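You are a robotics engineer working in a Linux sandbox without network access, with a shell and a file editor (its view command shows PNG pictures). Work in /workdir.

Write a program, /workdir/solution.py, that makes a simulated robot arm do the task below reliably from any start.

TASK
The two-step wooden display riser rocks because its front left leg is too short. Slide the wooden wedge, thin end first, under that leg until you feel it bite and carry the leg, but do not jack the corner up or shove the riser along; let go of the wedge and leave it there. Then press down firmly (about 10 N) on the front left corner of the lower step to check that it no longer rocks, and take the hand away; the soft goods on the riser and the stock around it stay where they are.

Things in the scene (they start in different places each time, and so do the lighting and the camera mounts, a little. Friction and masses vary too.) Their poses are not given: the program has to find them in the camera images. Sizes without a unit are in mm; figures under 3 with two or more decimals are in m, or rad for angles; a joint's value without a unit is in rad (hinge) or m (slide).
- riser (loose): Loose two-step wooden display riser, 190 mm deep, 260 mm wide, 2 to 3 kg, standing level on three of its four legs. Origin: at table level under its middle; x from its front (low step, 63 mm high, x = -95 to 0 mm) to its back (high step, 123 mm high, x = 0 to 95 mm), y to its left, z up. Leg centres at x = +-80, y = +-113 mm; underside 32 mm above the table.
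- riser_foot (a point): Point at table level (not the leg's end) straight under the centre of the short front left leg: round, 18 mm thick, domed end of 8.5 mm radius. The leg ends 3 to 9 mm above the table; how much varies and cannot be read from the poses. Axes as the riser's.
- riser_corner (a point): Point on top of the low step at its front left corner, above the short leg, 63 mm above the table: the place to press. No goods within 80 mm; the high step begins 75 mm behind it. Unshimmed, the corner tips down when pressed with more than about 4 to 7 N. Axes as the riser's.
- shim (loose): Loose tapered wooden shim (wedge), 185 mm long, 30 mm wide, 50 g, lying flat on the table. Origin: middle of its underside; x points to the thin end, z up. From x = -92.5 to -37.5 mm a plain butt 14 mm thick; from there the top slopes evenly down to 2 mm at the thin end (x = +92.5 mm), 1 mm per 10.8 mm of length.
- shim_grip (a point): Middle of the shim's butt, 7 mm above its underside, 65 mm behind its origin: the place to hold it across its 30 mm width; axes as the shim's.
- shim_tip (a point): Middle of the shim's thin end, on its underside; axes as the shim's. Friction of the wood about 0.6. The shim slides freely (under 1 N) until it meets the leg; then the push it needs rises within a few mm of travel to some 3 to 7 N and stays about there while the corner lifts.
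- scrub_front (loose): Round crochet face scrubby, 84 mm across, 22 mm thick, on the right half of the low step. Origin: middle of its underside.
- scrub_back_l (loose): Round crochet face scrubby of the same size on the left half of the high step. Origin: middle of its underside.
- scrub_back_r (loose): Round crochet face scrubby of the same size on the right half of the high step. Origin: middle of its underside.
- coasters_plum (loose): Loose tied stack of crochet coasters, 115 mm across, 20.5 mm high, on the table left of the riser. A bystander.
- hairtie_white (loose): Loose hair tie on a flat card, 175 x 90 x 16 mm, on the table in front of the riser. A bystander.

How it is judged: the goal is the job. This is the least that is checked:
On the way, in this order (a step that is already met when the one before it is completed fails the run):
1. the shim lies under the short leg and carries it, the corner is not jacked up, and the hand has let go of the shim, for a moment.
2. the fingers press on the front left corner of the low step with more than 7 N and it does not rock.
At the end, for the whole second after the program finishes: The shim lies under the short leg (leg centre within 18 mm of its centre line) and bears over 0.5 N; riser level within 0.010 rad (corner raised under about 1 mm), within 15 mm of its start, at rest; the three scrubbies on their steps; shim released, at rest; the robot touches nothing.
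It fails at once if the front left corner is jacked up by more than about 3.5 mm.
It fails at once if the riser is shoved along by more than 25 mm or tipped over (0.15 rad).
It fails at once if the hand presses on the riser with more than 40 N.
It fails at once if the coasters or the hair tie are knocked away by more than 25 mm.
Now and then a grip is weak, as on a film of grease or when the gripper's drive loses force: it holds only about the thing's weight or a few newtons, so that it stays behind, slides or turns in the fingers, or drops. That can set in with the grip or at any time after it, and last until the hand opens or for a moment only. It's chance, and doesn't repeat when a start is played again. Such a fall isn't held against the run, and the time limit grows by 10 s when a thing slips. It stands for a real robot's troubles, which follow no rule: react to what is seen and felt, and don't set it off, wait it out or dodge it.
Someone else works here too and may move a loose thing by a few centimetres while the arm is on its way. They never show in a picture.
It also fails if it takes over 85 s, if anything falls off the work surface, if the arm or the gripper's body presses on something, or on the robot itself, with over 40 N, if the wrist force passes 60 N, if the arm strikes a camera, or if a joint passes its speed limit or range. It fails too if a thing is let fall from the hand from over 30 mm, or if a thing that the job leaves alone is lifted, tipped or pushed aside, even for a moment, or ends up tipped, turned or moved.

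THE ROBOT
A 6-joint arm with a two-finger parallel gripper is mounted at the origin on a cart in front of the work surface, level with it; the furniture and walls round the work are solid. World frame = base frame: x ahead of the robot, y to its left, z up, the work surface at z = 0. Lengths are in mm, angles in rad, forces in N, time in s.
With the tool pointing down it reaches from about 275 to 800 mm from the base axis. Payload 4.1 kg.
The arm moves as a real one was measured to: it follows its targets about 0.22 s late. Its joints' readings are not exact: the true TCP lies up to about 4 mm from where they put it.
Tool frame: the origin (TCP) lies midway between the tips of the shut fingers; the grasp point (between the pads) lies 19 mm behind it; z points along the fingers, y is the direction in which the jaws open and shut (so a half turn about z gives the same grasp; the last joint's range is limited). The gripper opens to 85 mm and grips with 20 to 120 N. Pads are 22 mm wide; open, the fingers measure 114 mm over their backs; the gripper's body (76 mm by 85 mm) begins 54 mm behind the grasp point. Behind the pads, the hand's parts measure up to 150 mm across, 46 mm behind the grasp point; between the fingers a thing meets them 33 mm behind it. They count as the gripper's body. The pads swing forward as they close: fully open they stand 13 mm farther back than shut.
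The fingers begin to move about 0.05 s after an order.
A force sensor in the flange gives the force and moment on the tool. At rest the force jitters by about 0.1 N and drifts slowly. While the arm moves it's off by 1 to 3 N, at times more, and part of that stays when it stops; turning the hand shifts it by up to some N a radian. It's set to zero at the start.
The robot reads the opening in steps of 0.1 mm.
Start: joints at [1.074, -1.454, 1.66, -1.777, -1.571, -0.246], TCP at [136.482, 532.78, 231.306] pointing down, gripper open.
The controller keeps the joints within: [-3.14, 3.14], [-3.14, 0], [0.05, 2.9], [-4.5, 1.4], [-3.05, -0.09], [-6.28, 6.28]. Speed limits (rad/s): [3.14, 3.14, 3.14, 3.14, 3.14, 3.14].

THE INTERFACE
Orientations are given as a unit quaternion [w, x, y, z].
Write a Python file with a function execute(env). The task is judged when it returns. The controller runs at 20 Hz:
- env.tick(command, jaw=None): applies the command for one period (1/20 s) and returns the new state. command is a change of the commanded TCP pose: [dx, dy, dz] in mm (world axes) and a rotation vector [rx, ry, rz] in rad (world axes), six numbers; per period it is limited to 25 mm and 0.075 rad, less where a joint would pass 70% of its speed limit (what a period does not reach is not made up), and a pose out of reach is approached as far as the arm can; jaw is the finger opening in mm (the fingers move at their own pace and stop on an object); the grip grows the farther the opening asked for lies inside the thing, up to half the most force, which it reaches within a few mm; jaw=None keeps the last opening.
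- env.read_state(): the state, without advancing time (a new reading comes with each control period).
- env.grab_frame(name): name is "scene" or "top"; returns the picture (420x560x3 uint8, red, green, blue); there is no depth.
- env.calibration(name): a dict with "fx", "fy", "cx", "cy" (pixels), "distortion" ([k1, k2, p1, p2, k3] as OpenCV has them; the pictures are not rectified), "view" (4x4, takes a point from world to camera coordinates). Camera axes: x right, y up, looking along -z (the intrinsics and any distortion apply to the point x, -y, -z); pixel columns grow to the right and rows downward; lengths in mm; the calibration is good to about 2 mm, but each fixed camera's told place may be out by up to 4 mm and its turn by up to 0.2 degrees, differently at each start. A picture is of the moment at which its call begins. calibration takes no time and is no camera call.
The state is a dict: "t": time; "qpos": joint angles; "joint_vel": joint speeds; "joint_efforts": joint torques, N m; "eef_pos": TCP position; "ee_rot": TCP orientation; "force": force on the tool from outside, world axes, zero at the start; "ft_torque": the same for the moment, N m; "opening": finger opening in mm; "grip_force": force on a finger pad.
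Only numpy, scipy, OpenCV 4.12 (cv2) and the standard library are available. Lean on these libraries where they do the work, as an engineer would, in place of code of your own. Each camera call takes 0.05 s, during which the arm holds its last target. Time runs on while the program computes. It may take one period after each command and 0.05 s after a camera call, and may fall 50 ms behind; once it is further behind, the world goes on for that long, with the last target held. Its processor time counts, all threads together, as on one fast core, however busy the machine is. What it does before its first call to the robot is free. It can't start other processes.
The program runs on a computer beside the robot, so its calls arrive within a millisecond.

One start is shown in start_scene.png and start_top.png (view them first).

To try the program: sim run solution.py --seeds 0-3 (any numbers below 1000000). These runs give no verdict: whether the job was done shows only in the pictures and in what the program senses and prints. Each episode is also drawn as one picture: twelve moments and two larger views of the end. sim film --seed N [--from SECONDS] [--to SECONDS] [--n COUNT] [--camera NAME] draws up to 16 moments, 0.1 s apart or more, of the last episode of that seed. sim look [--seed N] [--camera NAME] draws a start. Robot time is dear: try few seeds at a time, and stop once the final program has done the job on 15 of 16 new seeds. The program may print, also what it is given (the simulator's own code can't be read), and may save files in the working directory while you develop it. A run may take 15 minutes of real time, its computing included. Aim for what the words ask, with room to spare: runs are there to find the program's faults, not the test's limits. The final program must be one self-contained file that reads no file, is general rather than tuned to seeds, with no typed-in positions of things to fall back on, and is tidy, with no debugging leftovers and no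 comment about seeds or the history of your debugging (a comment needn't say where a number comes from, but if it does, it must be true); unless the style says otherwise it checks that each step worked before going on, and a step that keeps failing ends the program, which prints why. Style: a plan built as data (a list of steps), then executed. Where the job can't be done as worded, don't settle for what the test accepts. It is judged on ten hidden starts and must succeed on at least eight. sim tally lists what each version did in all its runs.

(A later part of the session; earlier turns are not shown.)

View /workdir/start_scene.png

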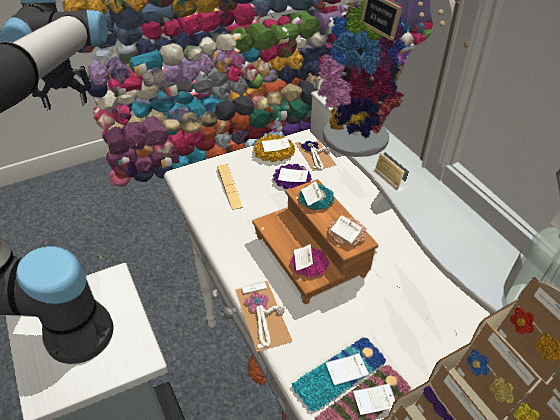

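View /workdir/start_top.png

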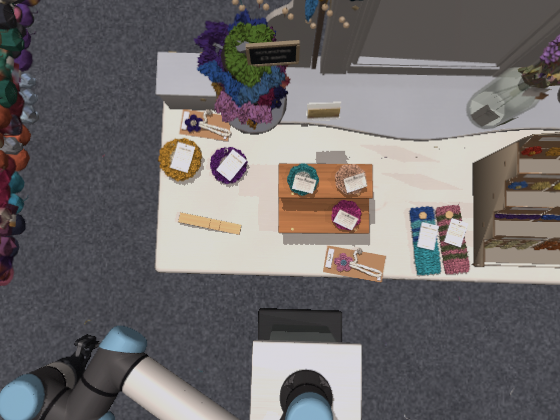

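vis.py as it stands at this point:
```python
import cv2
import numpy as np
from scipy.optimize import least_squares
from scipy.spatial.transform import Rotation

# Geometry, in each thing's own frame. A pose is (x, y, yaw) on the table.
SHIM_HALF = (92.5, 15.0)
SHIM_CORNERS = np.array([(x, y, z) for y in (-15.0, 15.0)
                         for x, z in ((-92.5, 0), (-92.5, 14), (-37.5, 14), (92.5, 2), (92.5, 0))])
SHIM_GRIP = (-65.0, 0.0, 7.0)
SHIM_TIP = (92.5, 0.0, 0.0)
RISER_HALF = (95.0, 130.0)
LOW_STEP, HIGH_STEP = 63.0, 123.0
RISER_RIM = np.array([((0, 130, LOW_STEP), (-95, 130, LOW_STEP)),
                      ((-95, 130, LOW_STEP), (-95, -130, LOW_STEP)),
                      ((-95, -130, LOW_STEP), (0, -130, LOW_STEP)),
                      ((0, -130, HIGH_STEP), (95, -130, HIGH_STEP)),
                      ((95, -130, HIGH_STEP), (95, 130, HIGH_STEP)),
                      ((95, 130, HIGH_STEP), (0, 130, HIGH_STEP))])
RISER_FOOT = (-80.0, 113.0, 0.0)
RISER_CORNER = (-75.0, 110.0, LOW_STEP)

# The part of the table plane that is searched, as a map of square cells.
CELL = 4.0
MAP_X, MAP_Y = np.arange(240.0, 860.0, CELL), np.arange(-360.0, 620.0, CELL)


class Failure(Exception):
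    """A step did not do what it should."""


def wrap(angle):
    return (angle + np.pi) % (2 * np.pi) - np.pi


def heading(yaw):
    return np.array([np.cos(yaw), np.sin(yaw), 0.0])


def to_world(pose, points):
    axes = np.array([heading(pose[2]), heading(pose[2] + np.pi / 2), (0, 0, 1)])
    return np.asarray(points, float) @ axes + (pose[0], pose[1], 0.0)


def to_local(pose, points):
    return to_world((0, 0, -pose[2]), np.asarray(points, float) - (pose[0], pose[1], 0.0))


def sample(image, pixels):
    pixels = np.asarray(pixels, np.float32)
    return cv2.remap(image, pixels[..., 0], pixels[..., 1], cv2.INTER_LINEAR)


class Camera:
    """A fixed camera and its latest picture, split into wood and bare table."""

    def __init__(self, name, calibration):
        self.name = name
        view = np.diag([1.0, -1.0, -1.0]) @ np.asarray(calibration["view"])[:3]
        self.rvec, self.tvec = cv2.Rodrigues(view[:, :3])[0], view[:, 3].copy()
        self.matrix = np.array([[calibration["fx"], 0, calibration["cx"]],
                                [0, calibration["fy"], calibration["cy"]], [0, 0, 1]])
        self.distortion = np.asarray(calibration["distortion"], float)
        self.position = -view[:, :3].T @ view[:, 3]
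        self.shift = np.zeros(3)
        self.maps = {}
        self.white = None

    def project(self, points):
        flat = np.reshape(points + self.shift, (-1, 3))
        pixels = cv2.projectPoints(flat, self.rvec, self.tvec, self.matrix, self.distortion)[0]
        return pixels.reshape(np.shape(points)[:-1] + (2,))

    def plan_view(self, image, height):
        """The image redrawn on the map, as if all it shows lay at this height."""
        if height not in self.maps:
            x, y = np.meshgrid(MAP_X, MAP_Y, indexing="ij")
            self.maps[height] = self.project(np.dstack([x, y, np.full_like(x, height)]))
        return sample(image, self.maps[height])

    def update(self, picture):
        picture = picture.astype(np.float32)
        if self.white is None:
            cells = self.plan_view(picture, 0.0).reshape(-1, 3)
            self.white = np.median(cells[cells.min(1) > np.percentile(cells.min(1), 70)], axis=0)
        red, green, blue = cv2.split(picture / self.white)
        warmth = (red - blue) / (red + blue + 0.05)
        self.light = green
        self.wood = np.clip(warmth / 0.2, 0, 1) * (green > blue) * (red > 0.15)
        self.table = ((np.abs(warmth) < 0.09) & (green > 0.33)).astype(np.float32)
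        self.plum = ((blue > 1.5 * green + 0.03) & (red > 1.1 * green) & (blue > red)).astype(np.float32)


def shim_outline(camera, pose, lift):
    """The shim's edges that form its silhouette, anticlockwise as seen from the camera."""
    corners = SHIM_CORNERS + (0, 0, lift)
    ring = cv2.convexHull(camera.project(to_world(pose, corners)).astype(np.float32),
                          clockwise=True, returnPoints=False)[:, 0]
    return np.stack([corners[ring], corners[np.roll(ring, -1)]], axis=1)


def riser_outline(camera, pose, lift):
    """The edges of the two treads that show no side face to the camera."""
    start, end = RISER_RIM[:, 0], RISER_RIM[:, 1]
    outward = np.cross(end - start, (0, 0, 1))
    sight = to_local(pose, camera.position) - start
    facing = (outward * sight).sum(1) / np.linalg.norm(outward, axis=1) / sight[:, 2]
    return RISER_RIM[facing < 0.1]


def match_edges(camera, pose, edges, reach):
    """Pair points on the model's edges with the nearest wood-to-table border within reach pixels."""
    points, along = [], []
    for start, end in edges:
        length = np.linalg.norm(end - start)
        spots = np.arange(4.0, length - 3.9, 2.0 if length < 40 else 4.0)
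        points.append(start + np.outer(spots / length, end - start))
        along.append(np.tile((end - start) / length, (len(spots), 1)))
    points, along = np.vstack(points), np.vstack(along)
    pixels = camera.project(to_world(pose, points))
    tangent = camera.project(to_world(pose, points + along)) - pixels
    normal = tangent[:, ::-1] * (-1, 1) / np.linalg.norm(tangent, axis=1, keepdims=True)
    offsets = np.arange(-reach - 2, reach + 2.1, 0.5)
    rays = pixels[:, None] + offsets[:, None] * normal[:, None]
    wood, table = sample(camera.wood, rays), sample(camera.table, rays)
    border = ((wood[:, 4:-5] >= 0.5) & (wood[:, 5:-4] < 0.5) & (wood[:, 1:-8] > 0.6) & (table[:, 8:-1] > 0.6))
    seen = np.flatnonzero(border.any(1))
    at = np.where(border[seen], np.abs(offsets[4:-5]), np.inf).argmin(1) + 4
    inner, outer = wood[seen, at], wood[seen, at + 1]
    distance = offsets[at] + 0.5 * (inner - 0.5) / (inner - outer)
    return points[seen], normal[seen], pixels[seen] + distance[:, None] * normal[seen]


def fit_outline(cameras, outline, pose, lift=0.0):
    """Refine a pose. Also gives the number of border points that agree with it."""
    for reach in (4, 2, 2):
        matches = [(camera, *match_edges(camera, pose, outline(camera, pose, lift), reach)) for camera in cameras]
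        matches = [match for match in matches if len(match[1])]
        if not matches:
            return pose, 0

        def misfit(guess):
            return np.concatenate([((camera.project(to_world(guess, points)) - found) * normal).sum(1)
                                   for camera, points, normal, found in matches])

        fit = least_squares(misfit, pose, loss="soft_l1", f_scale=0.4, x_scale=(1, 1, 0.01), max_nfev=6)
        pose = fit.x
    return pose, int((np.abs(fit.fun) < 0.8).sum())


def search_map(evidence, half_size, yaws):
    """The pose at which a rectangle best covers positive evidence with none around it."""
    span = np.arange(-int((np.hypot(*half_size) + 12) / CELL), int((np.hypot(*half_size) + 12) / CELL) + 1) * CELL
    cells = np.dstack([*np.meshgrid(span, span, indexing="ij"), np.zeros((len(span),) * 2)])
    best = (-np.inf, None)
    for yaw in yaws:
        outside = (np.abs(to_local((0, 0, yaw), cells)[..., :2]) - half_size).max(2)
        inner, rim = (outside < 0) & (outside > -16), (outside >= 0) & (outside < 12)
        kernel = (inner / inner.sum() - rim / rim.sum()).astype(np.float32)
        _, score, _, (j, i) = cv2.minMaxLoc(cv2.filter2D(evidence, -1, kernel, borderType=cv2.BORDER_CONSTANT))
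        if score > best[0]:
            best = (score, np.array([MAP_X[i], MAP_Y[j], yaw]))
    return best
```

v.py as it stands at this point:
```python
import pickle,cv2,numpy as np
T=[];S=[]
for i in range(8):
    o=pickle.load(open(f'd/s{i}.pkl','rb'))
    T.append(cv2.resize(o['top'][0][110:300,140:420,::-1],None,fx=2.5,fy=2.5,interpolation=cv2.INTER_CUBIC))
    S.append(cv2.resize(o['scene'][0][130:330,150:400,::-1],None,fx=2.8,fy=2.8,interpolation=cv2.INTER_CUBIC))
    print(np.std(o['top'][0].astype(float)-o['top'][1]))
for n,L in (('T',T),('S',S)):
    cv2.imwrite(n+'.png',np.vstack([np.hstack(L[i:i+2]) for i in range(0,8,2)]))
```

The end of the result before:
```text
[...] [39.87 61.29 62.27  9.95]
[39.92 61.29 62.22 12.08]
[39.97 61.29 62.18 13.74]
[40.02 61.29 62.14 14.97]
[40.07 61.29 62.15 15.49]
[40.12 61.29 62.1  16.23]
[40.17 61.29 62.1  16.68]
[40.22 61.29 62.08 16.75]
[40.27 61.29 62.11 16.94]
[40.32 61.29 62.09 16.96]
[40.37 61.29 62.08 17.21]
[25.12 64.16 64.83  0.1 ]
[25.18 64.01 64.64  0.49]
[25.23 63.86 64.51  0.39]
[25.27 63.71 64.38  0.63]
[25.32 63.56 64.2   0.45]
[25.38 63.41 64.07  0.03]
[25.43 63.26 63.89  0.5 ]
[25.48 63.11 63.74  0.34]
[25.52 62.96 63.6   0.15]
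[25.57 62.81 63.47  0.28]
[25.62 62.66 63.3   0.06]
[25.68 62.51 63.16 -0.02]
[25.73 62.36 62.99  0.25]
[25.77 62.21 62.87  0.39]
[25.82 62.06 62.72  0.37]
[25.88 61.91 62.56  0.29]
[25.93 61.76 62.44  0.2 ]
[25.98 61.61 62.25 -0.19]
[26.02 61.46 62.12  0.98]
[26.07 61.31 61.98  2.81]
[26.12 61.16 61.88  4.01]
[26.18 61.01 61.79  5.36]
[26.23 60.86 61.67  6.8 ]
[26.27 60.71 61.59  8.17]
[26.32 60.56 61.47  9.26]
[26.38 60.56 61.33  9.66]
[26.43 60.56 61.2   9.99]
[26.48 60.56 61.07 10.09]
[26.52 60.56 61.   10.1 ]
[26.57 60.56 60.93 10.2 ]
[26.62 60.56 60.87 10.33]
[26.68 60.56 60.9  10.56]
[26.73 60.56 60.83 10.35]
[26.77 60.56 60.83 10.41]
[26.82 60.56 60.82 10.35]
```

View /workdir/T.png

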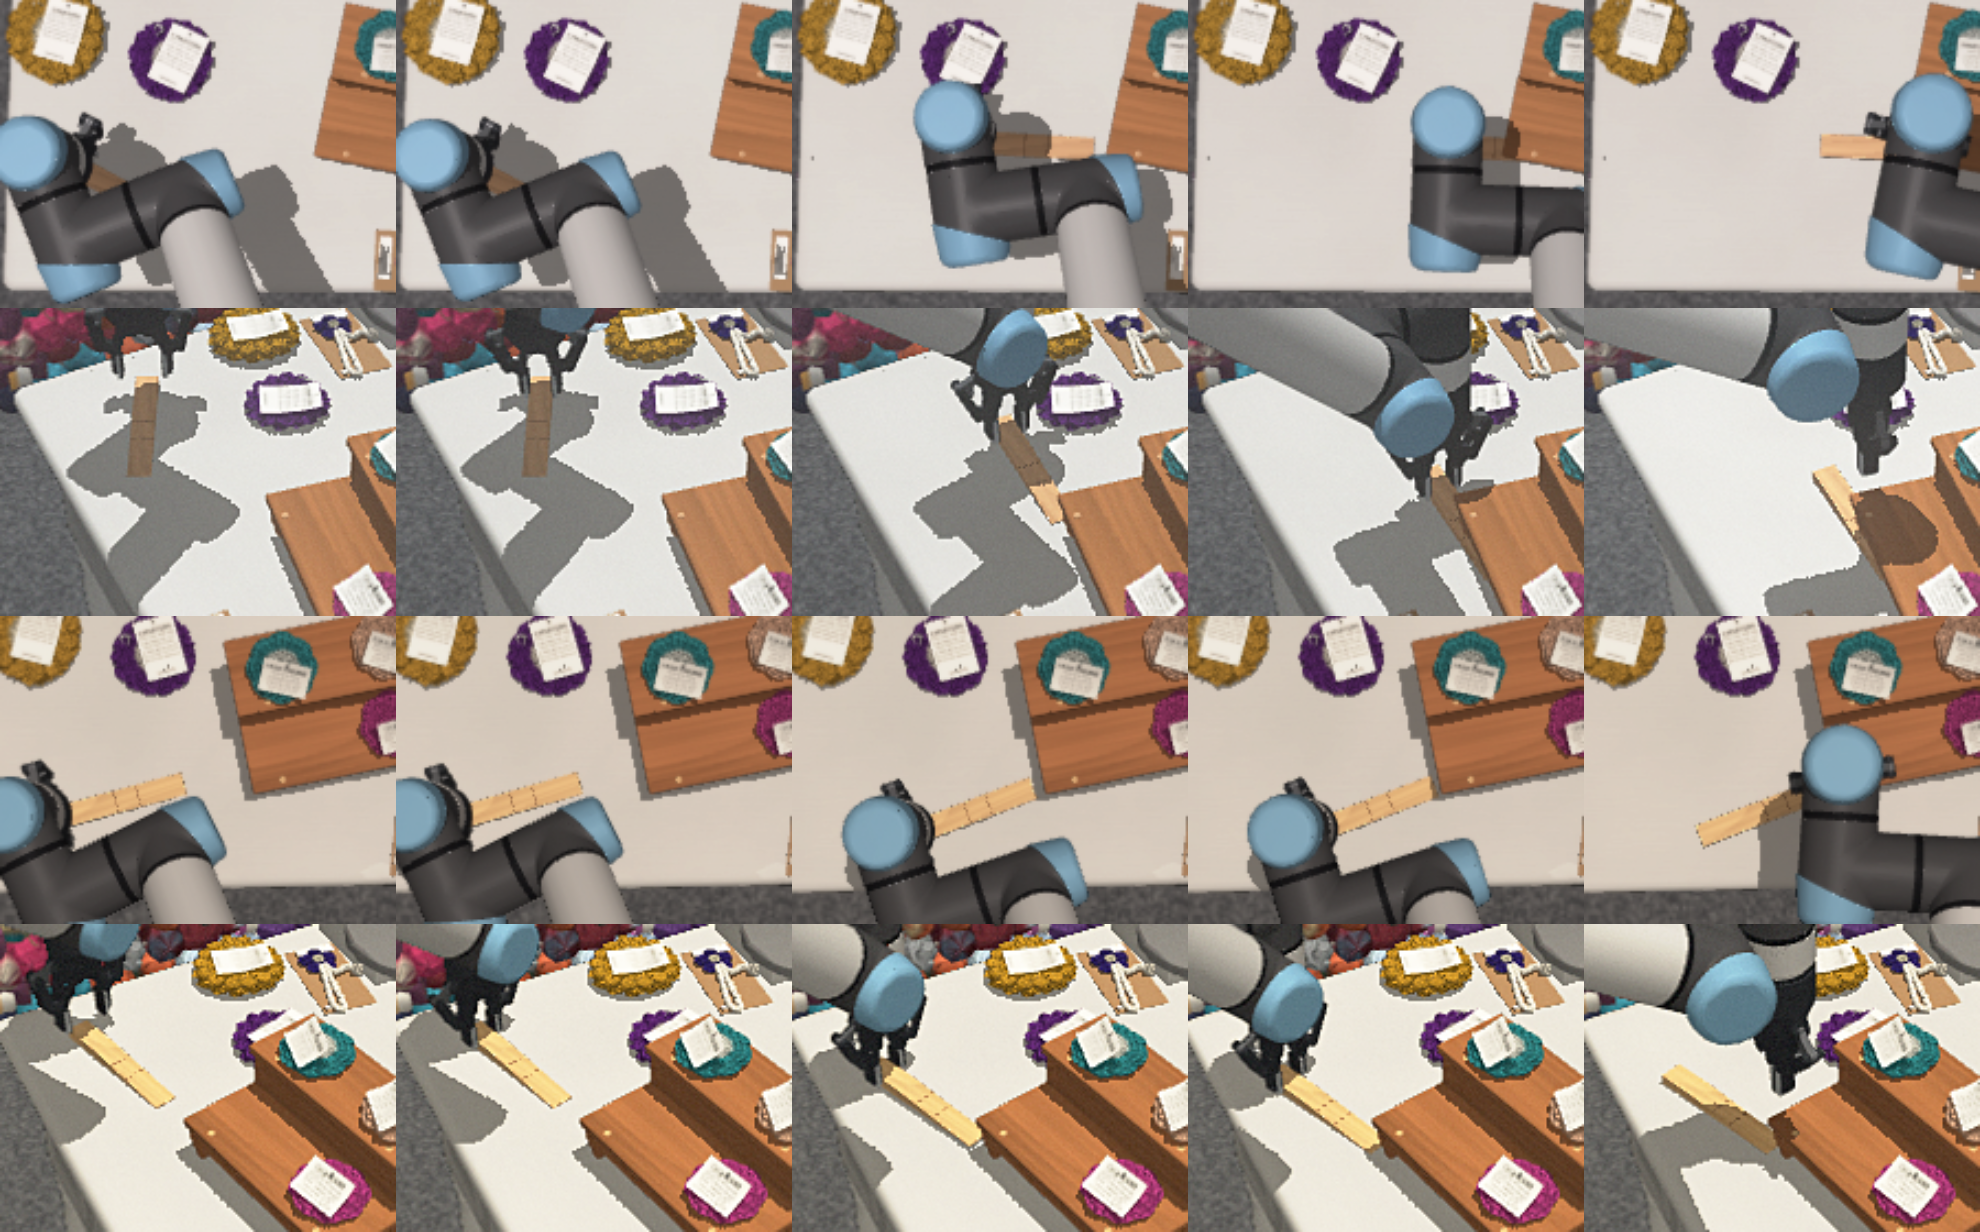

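```bash
cd /workdir; cat > solution.py <<'E'
"""Shim the short leg of a display riser with a wedge, then press on the corner to check it.

The job is the list of steps in PLAN. Units are mm, rad, N and s. The pose of a thing on
the table is (x, y, yaw).
"""
from collections import Counter, namedtuple

import cv2
import numpy as np
from scipy.optimize import least_squares
from scipy.spatial.transform import Rotation

# The things, each in its own frame.
SHIM_HALF = (92.5, 15.0)
SHIM_CORNERS = np.array([(x, y, z) for y in (-15.0, 15.0)
                         for x, z in ((-92.5, 0), (-92.5, 14), (-37.5, 14), (92.5, 2), (92.5, 0))])
SHIM_GRIP = (-65.0, 0.0, 0.0)
SHIM_MARK = 30.0                # x of the pencil line that tells the thin half from the thick one
RISER_HALF = (95.0, 130.0)
LOW_STEP, HIGH_STEP = 63.0, 123.0
RISER_RIM = np.array([((0, 130, LOW_STEP), (-95, 130, LOW_STEP)),
                      ((-95, 130, LOW_STEP), (-95, -130, LOW_STEP)),
                      ((-95, -130, LOW_STEP), (0, -130, LOW_STEP)),
                      ((0, -130, HIGH_STEP), (95, -130, HIGH_STEP)),
                      ((95, -130, HIGH_STEP), (95, 130, HIGH_STEP)),
                      ((95, 130, HIGH_STEP), (0, 130, HIGH_STEP))])
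RISER_BLOCKS = np.array([[(x, y, z) for x in xs for y in (-130, 130) for z in (0, top)]
                         for xs, top in (((-95, 0), LOW_STEP), ((0, 95), HIGH_STEP))])
RISER_FOOT = (-80.0, 113.0, 0.0)
RISER_CORNER = (-75.0, 110.0, LOW_STEP)

# The part of the table plane that is searched, as a map of square cells.
CELL = 4.0
MAP_X, MAP_Y = np.arange(240.0, 800.0, CELL), np.arange(-360.0, 620.0, CELL)

# The robot.
PERIOD = 0.05
UP = np.array([0.0, 0.0, 1.0])
WRIST_LEVER = 0.21              # m from the force sensor to the fingertips
JAW_OPEN, JAW_GRIP, JAW_SHUT = 52.0, 20.0, 0.0
PAD_SWING = 3.3                 # the fingertips stand this much farther back at JAW_OPEN than shut
FIRM_GRIP = 45.0                # least pad force of a sound grip
FORCE_GAIN = 0.008              # mm per period that the hand yields to each N

# The job. Depth is how far the shim's tip has passed the centre of the short leg.
TRAVEL_HEIGHT = 110.0
CARRY_LIFT = 4.0
ENTRY_SKEW = 0.15               # swings the butt to the front, away from the stock beside the riser
SIGHTING_DEPTH, START_DEPTH, MAX_DEPTH = -45.0, -20.0, 90.0
SLIDE_SPEED = 8.0
SLIDE_LOAD = 1.2                # downward force that keeps the shim flat on the table
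BITE_RISE = 1.5                 # rise of the push over BITE_SPAN that means the leg has been met
BITE_SPAN = 5.0
SEAT_TRAVEL = 5.0               # travel from meeting the leg to carrying it
SEAT_PUSH = 2.2                 # least extra push of a shim that carries the leg
PRESS_FORCE = 10.0
MAX_SINK = 0.8                  # a corner that gives more than this under PRESS_FORCE rocks
MAX_FAILURES = 3                # of any one step


class Failure(Exception):
    """A step did not do what it should."""


def require(condition, reason):
    if not condition:
        raise Failure(reason)


# ---------------------------------------------------------------- geometry

def wrap(angle):
    return (angle + np.pi) % (2 * np.pi) - np.pi


def heading(yaw):
    return np.array([np.cos(yaw), np.sin(yaw), 0.0])


def to_world(pose, points):
    axes = np.array([heading(pose[2]), heading(pose[2] + np.pi / 2), UP])
    return np.asarray(points, float) @ axes + (pose[0], pose[1], 0.0)


def to_local(pose, points):
    return to_world((0, 0, -pose[2]), np.asarray(points, float) - (pose[0], pose[1], 0.0))


def compose(pose, relative):
    """The pose that stands at `relative` in the frame of `pose`."""
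    return np.append(to_world(pose, (relative[0], relative[1], 0))[:2], pose[2] + relative[2])


def relative_to(pose, other):
    """`other` as seen in the frame of `pose`."""
    return np.append(to_local(pose, (other[0], other[1], 0))[:2], wrap(other[2] - pose[2]))


# ---------------------------------------------------------------- seeing

def sample(image, pixels):
    pixels = np.asarray(pixels, np.float32)
    return cv2.remap(image, pixels[..., 0], pixels[..., 1], cv2.INTER_LINEAR)


class Camera:
    """A fixed camera and its latest picture, sorted by colour into wood and bare table."""

    def __init__(self, name, calibration):
        self.name = name
        view = np.diag([1.0, -1.0, -1.0]) @ np.asarray(calibration["view"])[:3]
        self.rvec, self.tvec = cv2.Rodrigues(view[:, :3])[0], view[:, 3].copy()
        self.position = -view[:, :3].T @ view[:, 3]
        self.matrix = np.array([[calibration["fx"], 0, calibration["cx"]],
                                [0, calibration["fy"], calibration["cy"]], [0, 0, 1]])
        self.distortion = np.asarray(calibration["distortion"], float)
        self.shift = np.zeros(3)
        self.maps = {}
        self.white = self.light = self.wood = self.table = None

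    def project(self, points):
        flat = np.reshape(points + self.shift, (-1, 3))
        pixels = cv2.projectPoints(flat, self.rvec, self.tvec, self.matrix, self.distortion)[0]
        return pixels.reshape(np.shape(points)[:-1] + (2,))

    def plan_view(self, image, height):
        """The image redrawn on the map, as if all it shows lay at this height."""
        if height not in self.maps:
            x, y = np.meshgrid(MAP_X, MAP_Y, indexing="ij")
            self.maps[height] = self.project(np.dstack([x, y, np.full_like(x, height)]))
        return sample(image, self.maps[height])

    def update(self, picture):
        picture = picture.astype(np.float32)
        if self.white is None:
            cells = self.plan_view(picture, 8.0).reshape(-1, 3)
            self.white = np.median(cells[cells.min(1) >= np.percentile(cells.min(1), 70)], axis=0)
        red, self.light, blue = cv2.split(picture / self.white)
        warmth = (red - blue) / (red + blue + 0.05)
        self.wood = np.clip(warmth / 0.2, 0, 1) * ((self.light > blue) & (red > 0.15))
        self.table = ((np.abs(warmth) < 0.09) & (self.light > 0.33)).astype(np.float32)

    def blank_out(self, blocks):
        """Treat whatever these convex blocks cover as unseen."""
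        for corners in self.project(blocks):
            hull = cv2.convexHull(corners.round().astype(np.int32))
            for image in (self.wood, self.table):
                cv2.fillConvexPoly(image, hull, 0)
                cv2.polylines(image, [hull], True, 0, 3)


def shim_outline(camera, pose, lift=0.0):
    """The edges of the shim that form its silhouette, anticlockwise as the camera sees them."""
    corners = SHIM_CORNERS + lift * UP
    pixels = camera.project(to_world(pose, corners)).astype(np.float32)
    ring = cv2.convexHull(pixels, clockwise=True, returnPoints=False)[:, 0]
    return np.stack([corners[ring], corners[np.roll(ring, -1)]], axis=1)


def riser_outline(camera, pose):
    """The edges of the two treads below which the camera sees no side face."""
    start, end = RISER_RIM[:, 0], RISER_RIM[:, 1]
    outward = np.cross(end - start, UP)
    sight = to_local(pose, camera.position) - start
    facing = (outward * sight).sum(1) / np.linalg.norm(outward, axis=1) / sight[:, 2]
    return RISER_RIM[facing < 0.1]


Matches = namedtuple("Matches", "points tangents normals pixels")
Fit = namedtuple("Fit", "pose support")


def match_edges(camera, pose, edges, reach):
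    """Pair points on the edges with the nearest wood-to-table border within `reach` pixels."""
    points, tangents = [], []
    for start, end in edges:
        length = np.linalg.norm(end - start)
        spots = np.arange(4.0, length - 3.9, 2.0 if length < 40 else 4.0)
        points.append(start + np.outer(spots / length, end - start))
        tangents.append(np.tile((end - start) / length, (len(spots), 1)))
    points, tangents = np.vstack(points), np.vstack(tangents)
    pixels = camera.project(to_world(pose, points))
    along = camera.project(to_world(pose, points + tangents)) - pixels
    normals = along[:, ::-1] * (-1, 1) / np.linalg.norm(along, axis=1, keepdims=True)

    offsets = np.arange(-reach - 2, reach + 2.1, 0.5)
    rays = pixels[:, None] + offsets[:, None] * normals[:, None]
    wood, table = sample(camera.wood, rays), sample(camera.table, rays)
    wood_ends = (wood[:, 1:-8] > 0.6) & (wood[:, 4:-5] >= 0.5) & (wood[:, 5:-4] < 0.5)
    border = wood_ends & (table[:, 8:-1] > 0.6)
    seen = np.flatnonzero(border.any(1))
    at = np.where(border[seen], np.abs(offsets[4:-5]), np.inf).argmin(1) + 4
    inner, outer = wood[seen, at], wood[seen, at + 1]
    distance = offsets[at] + 0.5 * (inner - 0.5) / (inner - outer)
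    return Matches(points[seen], tangents[seen], normals[seen], pixels[seen] + distance[:, None] * normals[seen])


def misfit(pose, views):
    return np.concatenate([((camera.project(to_world(pose, found.points)) - found.pixels) * found.normals).sum(1)
                           for camera, found in views])


def fit_outline(cameras, outline, pose):
    """Refine a pose. Its support counts the agreeing points on edges along its x and its y axis."""
    for reach in (4, 2, 2):
        views = [(camera, match_edges(camera, pose, outline(camera, pose), reach)) for camera in cameras]
        views = [(camera, found) for camera, found in views if len(found.points)]
        if not views:
            return Fit(pose, np.zeros(2))
        start = pose
        result = least_squares(lambda step: misfit(start + step, views), np.zeros(3),
                               loss="soft_l1", f_scale=0.4, x_scale=(5, 5, 0.05), max_nfev=6)
        pose = start + result.x
    tangents = np.vstack([found.tangents for _, found in views])[np.abs(result.fun) < 0.8]
    return Fit(pose, (np.abs(tangents[:, :2]) > 0.9).sum(0))


def best_fit(cameras, outline, guesses):
    return max((fit_outline(cameras, outline, guess) for guess in guesses),
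               key=lambda fit: fit.support.sum() + fit.support.min())


def search_map(cameras, height, half_size, yaws):
    """The rough pose at which a rectangle has wood just inside it and bare table just outside."""
    wood = sum(camera.plan_view(camera.wood - camera.table, height) for camera in cameras)
    radius = int((np.hypot(*half_size) + 12) / CELL)
    span = np.arange(-radius, radius + 1) * CELL
    cells = np.stack(np.meshgrid(span, span, [0.0], indexing="ij"), axis=-1)[:, :, 0]
    candidates = []
    for yaw in yaws:
        outside = (np.abs(to_local((0, 0, yaw), cells)[..., :2]) - half_size).max(2)
        inner, rim = (outside > -16) & (outside < 0), (outside >= 0) & (outside < 12)
        kernel = (inner / inner.sum() - rim / rim.sum()).astype(np.float32)
        _, score, _, (j, i) = cv2.minMaxLoc(cv2.filter2D(wood, -1, kernel, borderType=cv2.BORDER_CONSTANT))
        candidates.append((score, MAP_X[i], MAP_Y[j], yaw))
    return np.array(max(candidates)[1:])


def pencil_mark(cameras, pose):
    """How dark a line crosses the shim where the pencil mark should be."""
    patch = np.array([[(SHIM_MARK + x, y, 8.0) for y in range(-9, 10, 2)] for x in range(-7, 8)])
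    rows = [sample(camera.light, camera.project(to_world(pose, patch))).mean(1) for camera in cameras]
    return sum(np.median(row) - row.min() for row in rows)


class Eyes:
    """Keeps the poses of the riser and the shim up to date."""

    def __init__(self, env):
        self.env = env
        self.top, self.scene = self.cameras = [Camera(name, env.calibration(name)) for name in ("top", "scene")]
        self.riser = self.shim = None

    def first_look(self):
        """Find both things without a guess, and bring the two cameras into agreement."""
        self.find_riser([], np.arange(-0.8, 0.81, 0.07))
        rough = search_map(self.cameras, 8.0, SHIM_HALF, np.arange(-np.pi, 0, 0.07))
        rough = fit_outline([self.top], shim_outline, rough).pose
        rough = max((rough, compose(rough, (0, 0, np.pi))), key=lambda pose: pencil_mark([self.top], pose))
        top, scene = (fit_outline([camera], shim_outline, rough) for camera in self.cameras)
        require(min(top.support.min(), scene.support.min()) >= 8, "the shim is not in plain view")
        gap = top.pose[:2] - scene.pose[:2]
        self.top.shift[:2] += gap / 3
        self.scene.shift[:2] -= 2 * gap / 3
        self.shim = top.pose
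        self.look(self.shim)

    def look(self, expected_shim, lift=0.0):
        """Find both things again; either may have slipped or been moved."""
        turns = np.arange(-0.35, 0.36, 0.07)
        self.find_riser([self.riser], self.riser[2] + turns)
        guesses = [compose(expected_shim, (-back, 0, 0)) for back in (0, 15, 30)]
        guesses.append(search_map(self.cameras, 8.0, SHIM_HALF, expected_shim[2] + 2 * turns))
        fit = best_fit(self.cameras, lambda camera, pose: shim_outline(camera, pose, lift), guesses)
        require(fit.support[0] >= 25 and fit.support[1] >= 4, "the shim cannot be seen")
        self.shim = fit.pose

    def find_riser(self, guesses, yaws):
        """Take new pictures, fit the riser and leave only what lies around it."""
        for camera in self.cameras:
            camera.update(self.env.grab_frame(camera.name))
        rough = search_map([self.top], (LOW_STEP + HIGH_STEP) / 2, RISER_HALF, yaws)
        fit = best_fit(self.cameras, riser_outline, guesses + [rough])
        require(fit.support.min() >= 15, "the riser cannot be seen")
        self.riser = fit.pose
        for camera in self.cameras:
            camera.blank_out(to_world(self.riser, RISER_BLOCKS))

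    def leg_on_shim(self):
        """The shim's depth, and how far the short leg is off its centre line."""
        x, y, _ = to_local(self.shim, to_world(self.riser, RISER_FOOT))
        return SHIM_HALF[0] - x, y


# ---------------------------------------------------------------- moving

def tool_rotation(yaw):
    """Fingers down, jaws closing across the direction `yaw`."""
    return Rotation.from_euler("xz", [np.pi, yaw + np.pi])


class Arm:
    """Moves the commanded TCP pose and keeps the latest state."""

    def __init__(self, env):
        self.env = env
        self.state = env.read_state()
        self.target = np.array(self.state["eef_pos"], float)
        self.rotation = Rotation.from_quat(np.roll(self.state["ee_rot"], -1))
        self.yaw = wrap(self.rotation.as_euler("xyz")[2] - np.pi)

    @property
    def pose(self):
        return np.append(self.target[:2], self.yaw)

    @property
    def position(self):
        return np.asarray(self.state["eef_pos"])

    @property
    def force(self):
        return np.asarray(self.state["force"])

    def step(self, shift=(0.0, 0.0, 0.0), turn=0.0, jaw=None):
        self.target = self.target + shift
        self.yaw += turn
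        rotation = tool_rotation(self.yaw)
        self.state = self.env.tick(np.append(shift, (rotation * self.rotation.inv()).as_rotvec()), jaw)
        self.rotation = rotation

    def hold(self, seconds, jaw=None):
        """Stand still. Gives the force felt at the end."""
        forces = []
        for _ in range(round(seconds / PERIOD)):
            self.step(jaw=jaw)
            forces.append(self.force)
        return np.mean(forces[-4:], axis=0)

    def move(self, pose, height, speed=200.0, jaw=None):
        """Go straight to a pose at a height, easing in and out."""
        shift, turn = np.append(pose[:2], height) - self.target, wrap(pose[2] - self.yaw)
        seconds = max(np.linalg.norm(shift) / speed, abs(turn) / 0.8, 0.25)
        progress = np.linspace(0, 1, int(np.ceil(seconds / PERIOD)) + 1)
        for share in np.diff(progress ** 2 * (3 - 2 * progress)):
            self.step(shift * share, turn * share, jaw)

    def move_z(self, height, speed=120.0):
        self.move(self.pose, height, speed)

    def touch_down(self, speed, force, travel):
        """Go down until something pushes back, and stay there. Gives the force felt when free."""
        free = self.hold(0.45)
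        lowest, felt = self.target[2] - travel, 0
        while felt < 2:
            require(self.target[2] > lowest, "nothing was felt below the hand")
            self.step(-UP * speed * PERIOD)
            felt = felt + 1 if self.force[2] - free[2] > force else 0
        self.step(UP * (self.position[2] - self.target[2]))
        return free


# ---------------------------------------------------------------- the steps

class Job:
    def __init__(self, env):
        self.arm, self.eyes = Arm(env), Eyes(env)
        self.table_height = None    # TCP height at which the shut fingers would touch the table
        self.grip_height = None     # TCP height at which the held shim lies on the table
        self.in_hand = None         # pose of the shim in the hand's frame, while it is held
        self.free_force = None      # force reading with the shim just off the table

    def held_shim(self):
        return compose(self.arm.pose, self.in_hand)

    def look_at_held_shim(self, lift):
        self.arm.hold(0.4)
        expected = self.held_shim()
        self.eyes.look(expected, lift)
        drift = relative_to(expected, self.eyes.shim)
        require(np.hypot(*drift[:2]) < 8 and abs(drift[2]) < 0.06, "the shim has moved in the fingers")
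        self.in_hand = relative_to(self.arm.pose, self.eyes.shim)
        self.check_grip()

    def check_grip(self):
        require(abs(self.arm.state["opening"] - 2 * SHIM_HALF[1]) < 4, "the shim is not between the fingers")
        require(self.arm.state["grip_force"] > FIRM_GRIP, "the grip is weak")

    def survey(self):
        self.eyes.first_look()

    def reach_for_shim(self):
        """Hover with open fingers just above the butt, following the shim if it is moved."""
        arm, eyes = self.arm, self.eyes
        for _ in range(3):
            grip = compose(eyes.shim, SHIM_GRIP)
            if np.hypot(*(grip - arm.pose)[:2]) > 60:
                arm.move(grip, TRAVEL_HEIGHT, 250.0, JAW_OPEN)
            arm.move(grip, 28.0, 120.0, JAW_OPEN)
            arm.hold(0.3)
            eyes.look(eyes.shim)
            error = relative_to(arm.pose, compose(eyes.shim, SHIM_GRIP))
            if np.hypot(*error[:2]) < 3 and abs(error[2]) < 0.04:
                return
        raise Failure("the shim does not stay in one place")

    def grasp_shim(self):
        arm = self.arm
        if self.table_height is None:
            arm.move_z(3.0, 50.0)
            arm.touch_down(speed=4.0, force=2.5, travel=14.0)
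            self.table_height = arm.target[2] + PAD_SWING
        arm.move_z(self.table_height + 2.0, 50.0)
        arm.hold(0.4)
        arm.hold(0.5, JAW_GRIP)
        self.grip_height = arm.position[2]
        self.in_hand = relative_to(arm.pose, self.eyes.shim) * (1, 0, 0)
        self.check_grip()

    def line_up(self):
        """Bring the shim, thin end first, in line with the short leg and just short of it."""
        arm, eyes = self.arm, self.eyes
        depth, off_line = eyes.leg_on_shim()
        if depth > START_DEPTH:
            # Lifting the shim under the leg would jack the corner up, so it is drawn back first.
            resume = depth > 10 and abs(off_line) < 5
            back = 20.0 if resume else depth - START_DEPTH
            arm.move(compose(arm.pose, (-back, 0, 0)), self.grip_height + 0.2, 25.0)
            if resume:
                arm.move_z(self.grip_height + 1.2)
                self.look_at_held_shim(1.2)
                return
        arm.move_z(self.grip_height + CARRY_LIFT)
        for depth in (SIGHTING_DEPTH, START_DEPTH, START_DEPTH, START_DEPTH):
            entry = compose(eyes.riser, (*RISER_FOOT[:2], ENTRY_SKEW - np.pi / 2))
            shim = compose(entry, (depth - SHIM_HALF[0], 0, 0))
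            arm.move(compose(shim, relative_to(self.in_hand, (0, 0, 0))), arm.target[2], 100.0)
            self.look_at_held_shim(CARRY_LIFT)
            depth, off_line = eyes.leg_on_shim()
            if abs(depth - START_DEPTH) < 5 and abs(off_line) < 2:
                return
        raise Failure("the shim does not line up with the leg")

    def set_down(self):
        arm = self.arm
        arm.move_z(self.grip_height + 1.2)
        self.free_force = arm.touch_down(speed=1.5, force=1.2, travel=3.0)
        require(abs(arm.target[2] - self.grip_height) < 0.8, "the shim does not lie flat in the fingers")

    def slide_in(self):
        """Slide the shim along the table until the push rises, then a little on to carry the leg."""
        arm = self.arm
        forward = heading(self.eyes.shim[2])
        sideways = np.cross(UP, forward)
        start, start_depth = arm.target, self.eyes.leg_on_shim()[0]
        span = round(BITE_SPAN / (SLIDE_SPEED * PERIOD))
        depths, pushes = [], []

        def advance(distance):
            load = arm.force[2] - self.free_force[2]
            height = np.clip(arm.target[2] + FORCE_GAIN * (load - SLIDE_LOAD), start[2] - 0.6, start[2] + 0.6)
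            arm.step(forward * distance + UP * (height - arm.target[2]))
            self.check_grip()
            depths.append(start_depth + (arm.position - start) @ forward)
            # The wrist's moment shows the push with much less noise than its force does.
            pushes.append(np.dot(arm.state["ft_torque"], sideways) / WRIST_LEVER)

        while True:
            advance(SLIDE_SPEED * PERIOD)
            require(depths[-1] < MAX_DEPTH, "the shim did not bite")
            if depths[-1] > start_depth + 2 * BITE_SPAN:
                free_push = np.median(pushes[-2 * span:-span + 3])
                if min(pushes[-2:]) - free_push > BITE_RISE:
                    break
        met = depths[np.flatnonzero(np.array(pushes) < free_push + BITE_RISE / 3)[-1]]
        print("bite", met, depths[-1], free_push)
        while start_depth + (arm.target - start) @ forward < met + SEAT_TRAVEL:
            advance(SLIDE_SPEED * PERIOD / 2)
        for _ in range(8):
            advance(0.0)
        print("seat", depths[-1], np.mean(pushes[-4:]) - free_push)
        require(met > 0, "the shim struck the leg instead of passing under it")
        require(np.mean(pushes[-4:]) - free_push > SEAT_PUSH, "the shim took too little push to carry the leg")

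    def let_go(self):
        """Put down and release whatever is held, and rise clear of the riser's low step."""
        arm = self.arm
        if self.in_hand is not None:
            self.eyes.shim, self.in_hand = self.held_shim(), None
            if arm.target[2] > self.grip_height + 1.0:
                arm.move_z(self.grip_height + 0.5)
                arm.hold(0.3)
            arm.hold(0.5, JAW_OPEN)
        arm.move_z(max(arm.target[2], TRAVEL_HEIGHT))

    def inspect(self):
        """From above the corner, see that the shim lies under the leg as deep as it was pushed."""
        arm, eyes = self.arm, self.eyes
        pushed = eyes.leg_on_shim()[0]
        arm.move(compose(eyes.riser, (*RISER_CORNER[:2], 0)), TRAVEL_HEIGHT, jaw=JAW_SHUT)
        arm.hold(0.3)
        eyes.look(eyes.shim)
        depth, off_line = eyes.leg_on_shim()
        print("inspect", pushed, depth, off_line)
        require(abs(off_line) < 10, "the leg is not on the shim")
        require(depth > pushed - SEAT_TRAVEL, "the shim stayed behind")

    def press_corner(self):
        """Press straight down on the corner and see that it does not give."""
        arm = self.arm
        arm.move(compose(self.eyes.riser, (*RISER_CORNER[:2], 0)), self.table_height + LOW_STEP + 5.0, 70.0)
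        free = arm.touch_down(speed=2.5, force=1.2, travel=10.0)
        top, firm = arm.target[2], 0
        for _ in range(round(5.0 / PERIOD)):
            excess = arm.force - free - PRESS_FORCE * UP
            arm.step(FORCE_GAIN * excess)
            require(top - arm.position[2] < MAX_SINK, "the corner still rocks")
            firm += abs(excess[2]) < 1.0
            if firm * PERIOD >= 1.0:
                print("press", top, top - arm.position[2], excess)
                return
        raise Failure("the press did not reach its force")

    def withdraw(self):
        self.arm.move_z(TRAVEL_HEIGHT + 40.0)
        self.arm.hold(0.5)


# After a failure the hand lets go and rises, and the plan resumes at the step's `retry_from`.
Step = namedtuple("Step", "action retry_from")
PLAN = [
    Step(Job.survey, retry_from=Job.survey),
    Step(Job.reach_for_shim, retry_from=Job.reach_for_shim),
    Step(Job.grasp_shim, retry_from=Job.reach_for_shim),
    Step(Job.line_up, retry_from=Job.reach_for_shim),
    Step(Job.set_down, retry_from=Job.reach_for_shim),
    Step(Job.slide_in, retry_from=Job.reach_for_shim),
    Step(Job.let_go, retry_from=Job.let_go),
    Step(Job.inspect, retry_from=Job.reach_for_shim),
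    Step(Job.press_corner, retry_from=Job.reach_for_shim),
    Step(Job.withdraw, retry_from=Job.withdraw),
]


def execute(env):
    job = Job(env)
    actions = [step.action for step in PLAN]
    failures = Counter()
    index = 0
    while index < len(PLAN):
        step = PLAN[index]
        try:
            step.action(job)
            index += 1
        except Failure as reason:
            print(f"{job.arm.state['t']:.1f} s: {step.action.__name__} failed: {reason}")
            job.let_go()
            failures[step] += 1
            if failures[step] >= MAX_FAILURES:
                print(f"Giving up: {step.action.__name__} keeps failing.")
                return
            index = actions.index(step.retry_from)
    print("The shim carries the leg and the corner does not rock.")
E
cat > harness.txt <<'E'

import pickle
_execute=execute
class _Env:
    def __init__(s,e): s.e=e;s.L=[];s.IM=[];s.tag='';s.cmd=np.array(e.read_state()['eef_pos'])
    def tick(s,c,jaw=None):
        r=s.e.tick(c,jaw);s.cmd=s.cmd+c[:3];s.L.append(dict(r,tag=s.tag,cmd=s.cmd));return r
    def grab_frame(s,n):
        im=s.e.grab_frame(n);s.IM.append((s.tag,n,im));return im
    def __getattr__(s,k): return getattr(s.e,k)
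def _probe(job):
    arm=job.arm; back=arm.pose.copy()
    c=compose(job.eyes.riser,(*RISER_CORNER[:2],0))
    arm.move(c,max(arm.target[2],120),jaw=0);arm.move(c,68.5,70); arm.touch_down(1.5,1.0,12); print('PROBE',round(arm.target[2],2)); arm.move_z(120)
def execute(env):
    np.set_printoptions(precision=2,suppress=True)
    e=_Env(env); info={}
    def w(f):
        def g(job):
            e.tag=f.__name__; info['job']=job
            try: f(job)
            finally:
                if f.__name__=='set_down': print('setdown',round(job.arm.target[2]-job.grip_height,2),'table',round(job.table_height,2))
                if f.__name__=='slide_in': info['d']=heading(job.eyes.shim[2])
                if f.__name__=='survey': info['id']=int(job.eyes.shim[0]*10)*10000+int(job.eyes.shim[1]*10); print('id',info['id'],job.eyes.riser,job.eyes.shim)
            if PROBE and f.__name__=='survey': e.tag='probe';_probe(job)
            if PROBE and f.__name__=='inspect': e.tag='probe';_probe(job)
        g.__name__=f.__name__; return g
    m={s.action:w(s.action) for s in PLAN}
    PLAN[:]=[Step(m[s.action],m[s.retry_from]) for s in PLAN]
    _bf=best_fit; sup=[]
    def bf(*a):
        r=_bf(*a); sup.append(tuple(int(v) for v in r.support)); return r
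    globals()['best_fit']=bf
    try: _execute(e)
    finally:
        print('support',sup)
        pickle.dump((e.L,e.IM,info.get('d'),{n:env.calibration(n) for n in('top','scene')}),open('/workdir/d/r%d.pkl'%info['id'],'wb'))
E
cat > off.py <<'E'
import pickle,time,numpy as np
from solution import *
np.set_printoptions(precision=2,suppress=True)
class E:
    def __init__(s,o):s.o=o
    def calibration(s,n):return s.o[n+'_c']
    def grab_frame(s,n):return s.o[n][0]
for i in range(8):
    e=Eyes(E(pickle.load(open(f'd/s{i}.pkl','rb'))));t=time.process_time();e.first_look();t1=time.process_time();e.look(e.shim);print(e.riser,e.shim,e.leg_on_shim(),t1-t,time.process_time()-t1)
E
python3 off.py
```

```text
[586.67 -92.6   -0.2 ] [470.6  293.84  -2.04] (np.float64(-111.66377585221858), np.float64(171.70652209274002)) 1.516983419 0.5202875900000001
[578.25  -2.93   0.18] [457.4  289.76  -1.32] (np.float64(-102.58862174363202), np.float64(-27.063103247880232)) 1.1907003029999998 0.4716880340000005
[569.64 -89.07  -0.16] [479.97 299.3   -1.73] (np.float64(-163.494186118658), np.float64(70.08559103129033)) 1.2156283879999998 0.42448054699999993
[ 560.33 -102.2     0.04] [474.89 309.74  -2.07] (np.float64(-172.20930748828778), np.float64(145.0305226728887)) 1.138649246 0.3928663110000006
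[593.52 -61.7   -0.17] [491.27 285.48  -1.37] (np.float64(-133.84351549560012), np.float64(-3.359751058880595)) 1.0940810889999995 0.4437063779999999
[591.47 -24.32  -0.09] [464.64 311.98  -1.52] (np.float64(-127.05760481684078), np.float64(45.26474832405142)) 1.244380391 0.4044198829999992
[582.32 -85.38  -0.05] [445.6  321.82  -1.44] (np.float64(-203.6011347420341), np.float64(24.172369203198357)) 1.340863947999999 0.38978151999999966
[585.22 -12.68  -0.11] [486.14 309.56  -1.86] (np.float64(-91.5470249422614), np.float64(87.33330935179718)) 1.3947950760000012 0.4554056339999999
```

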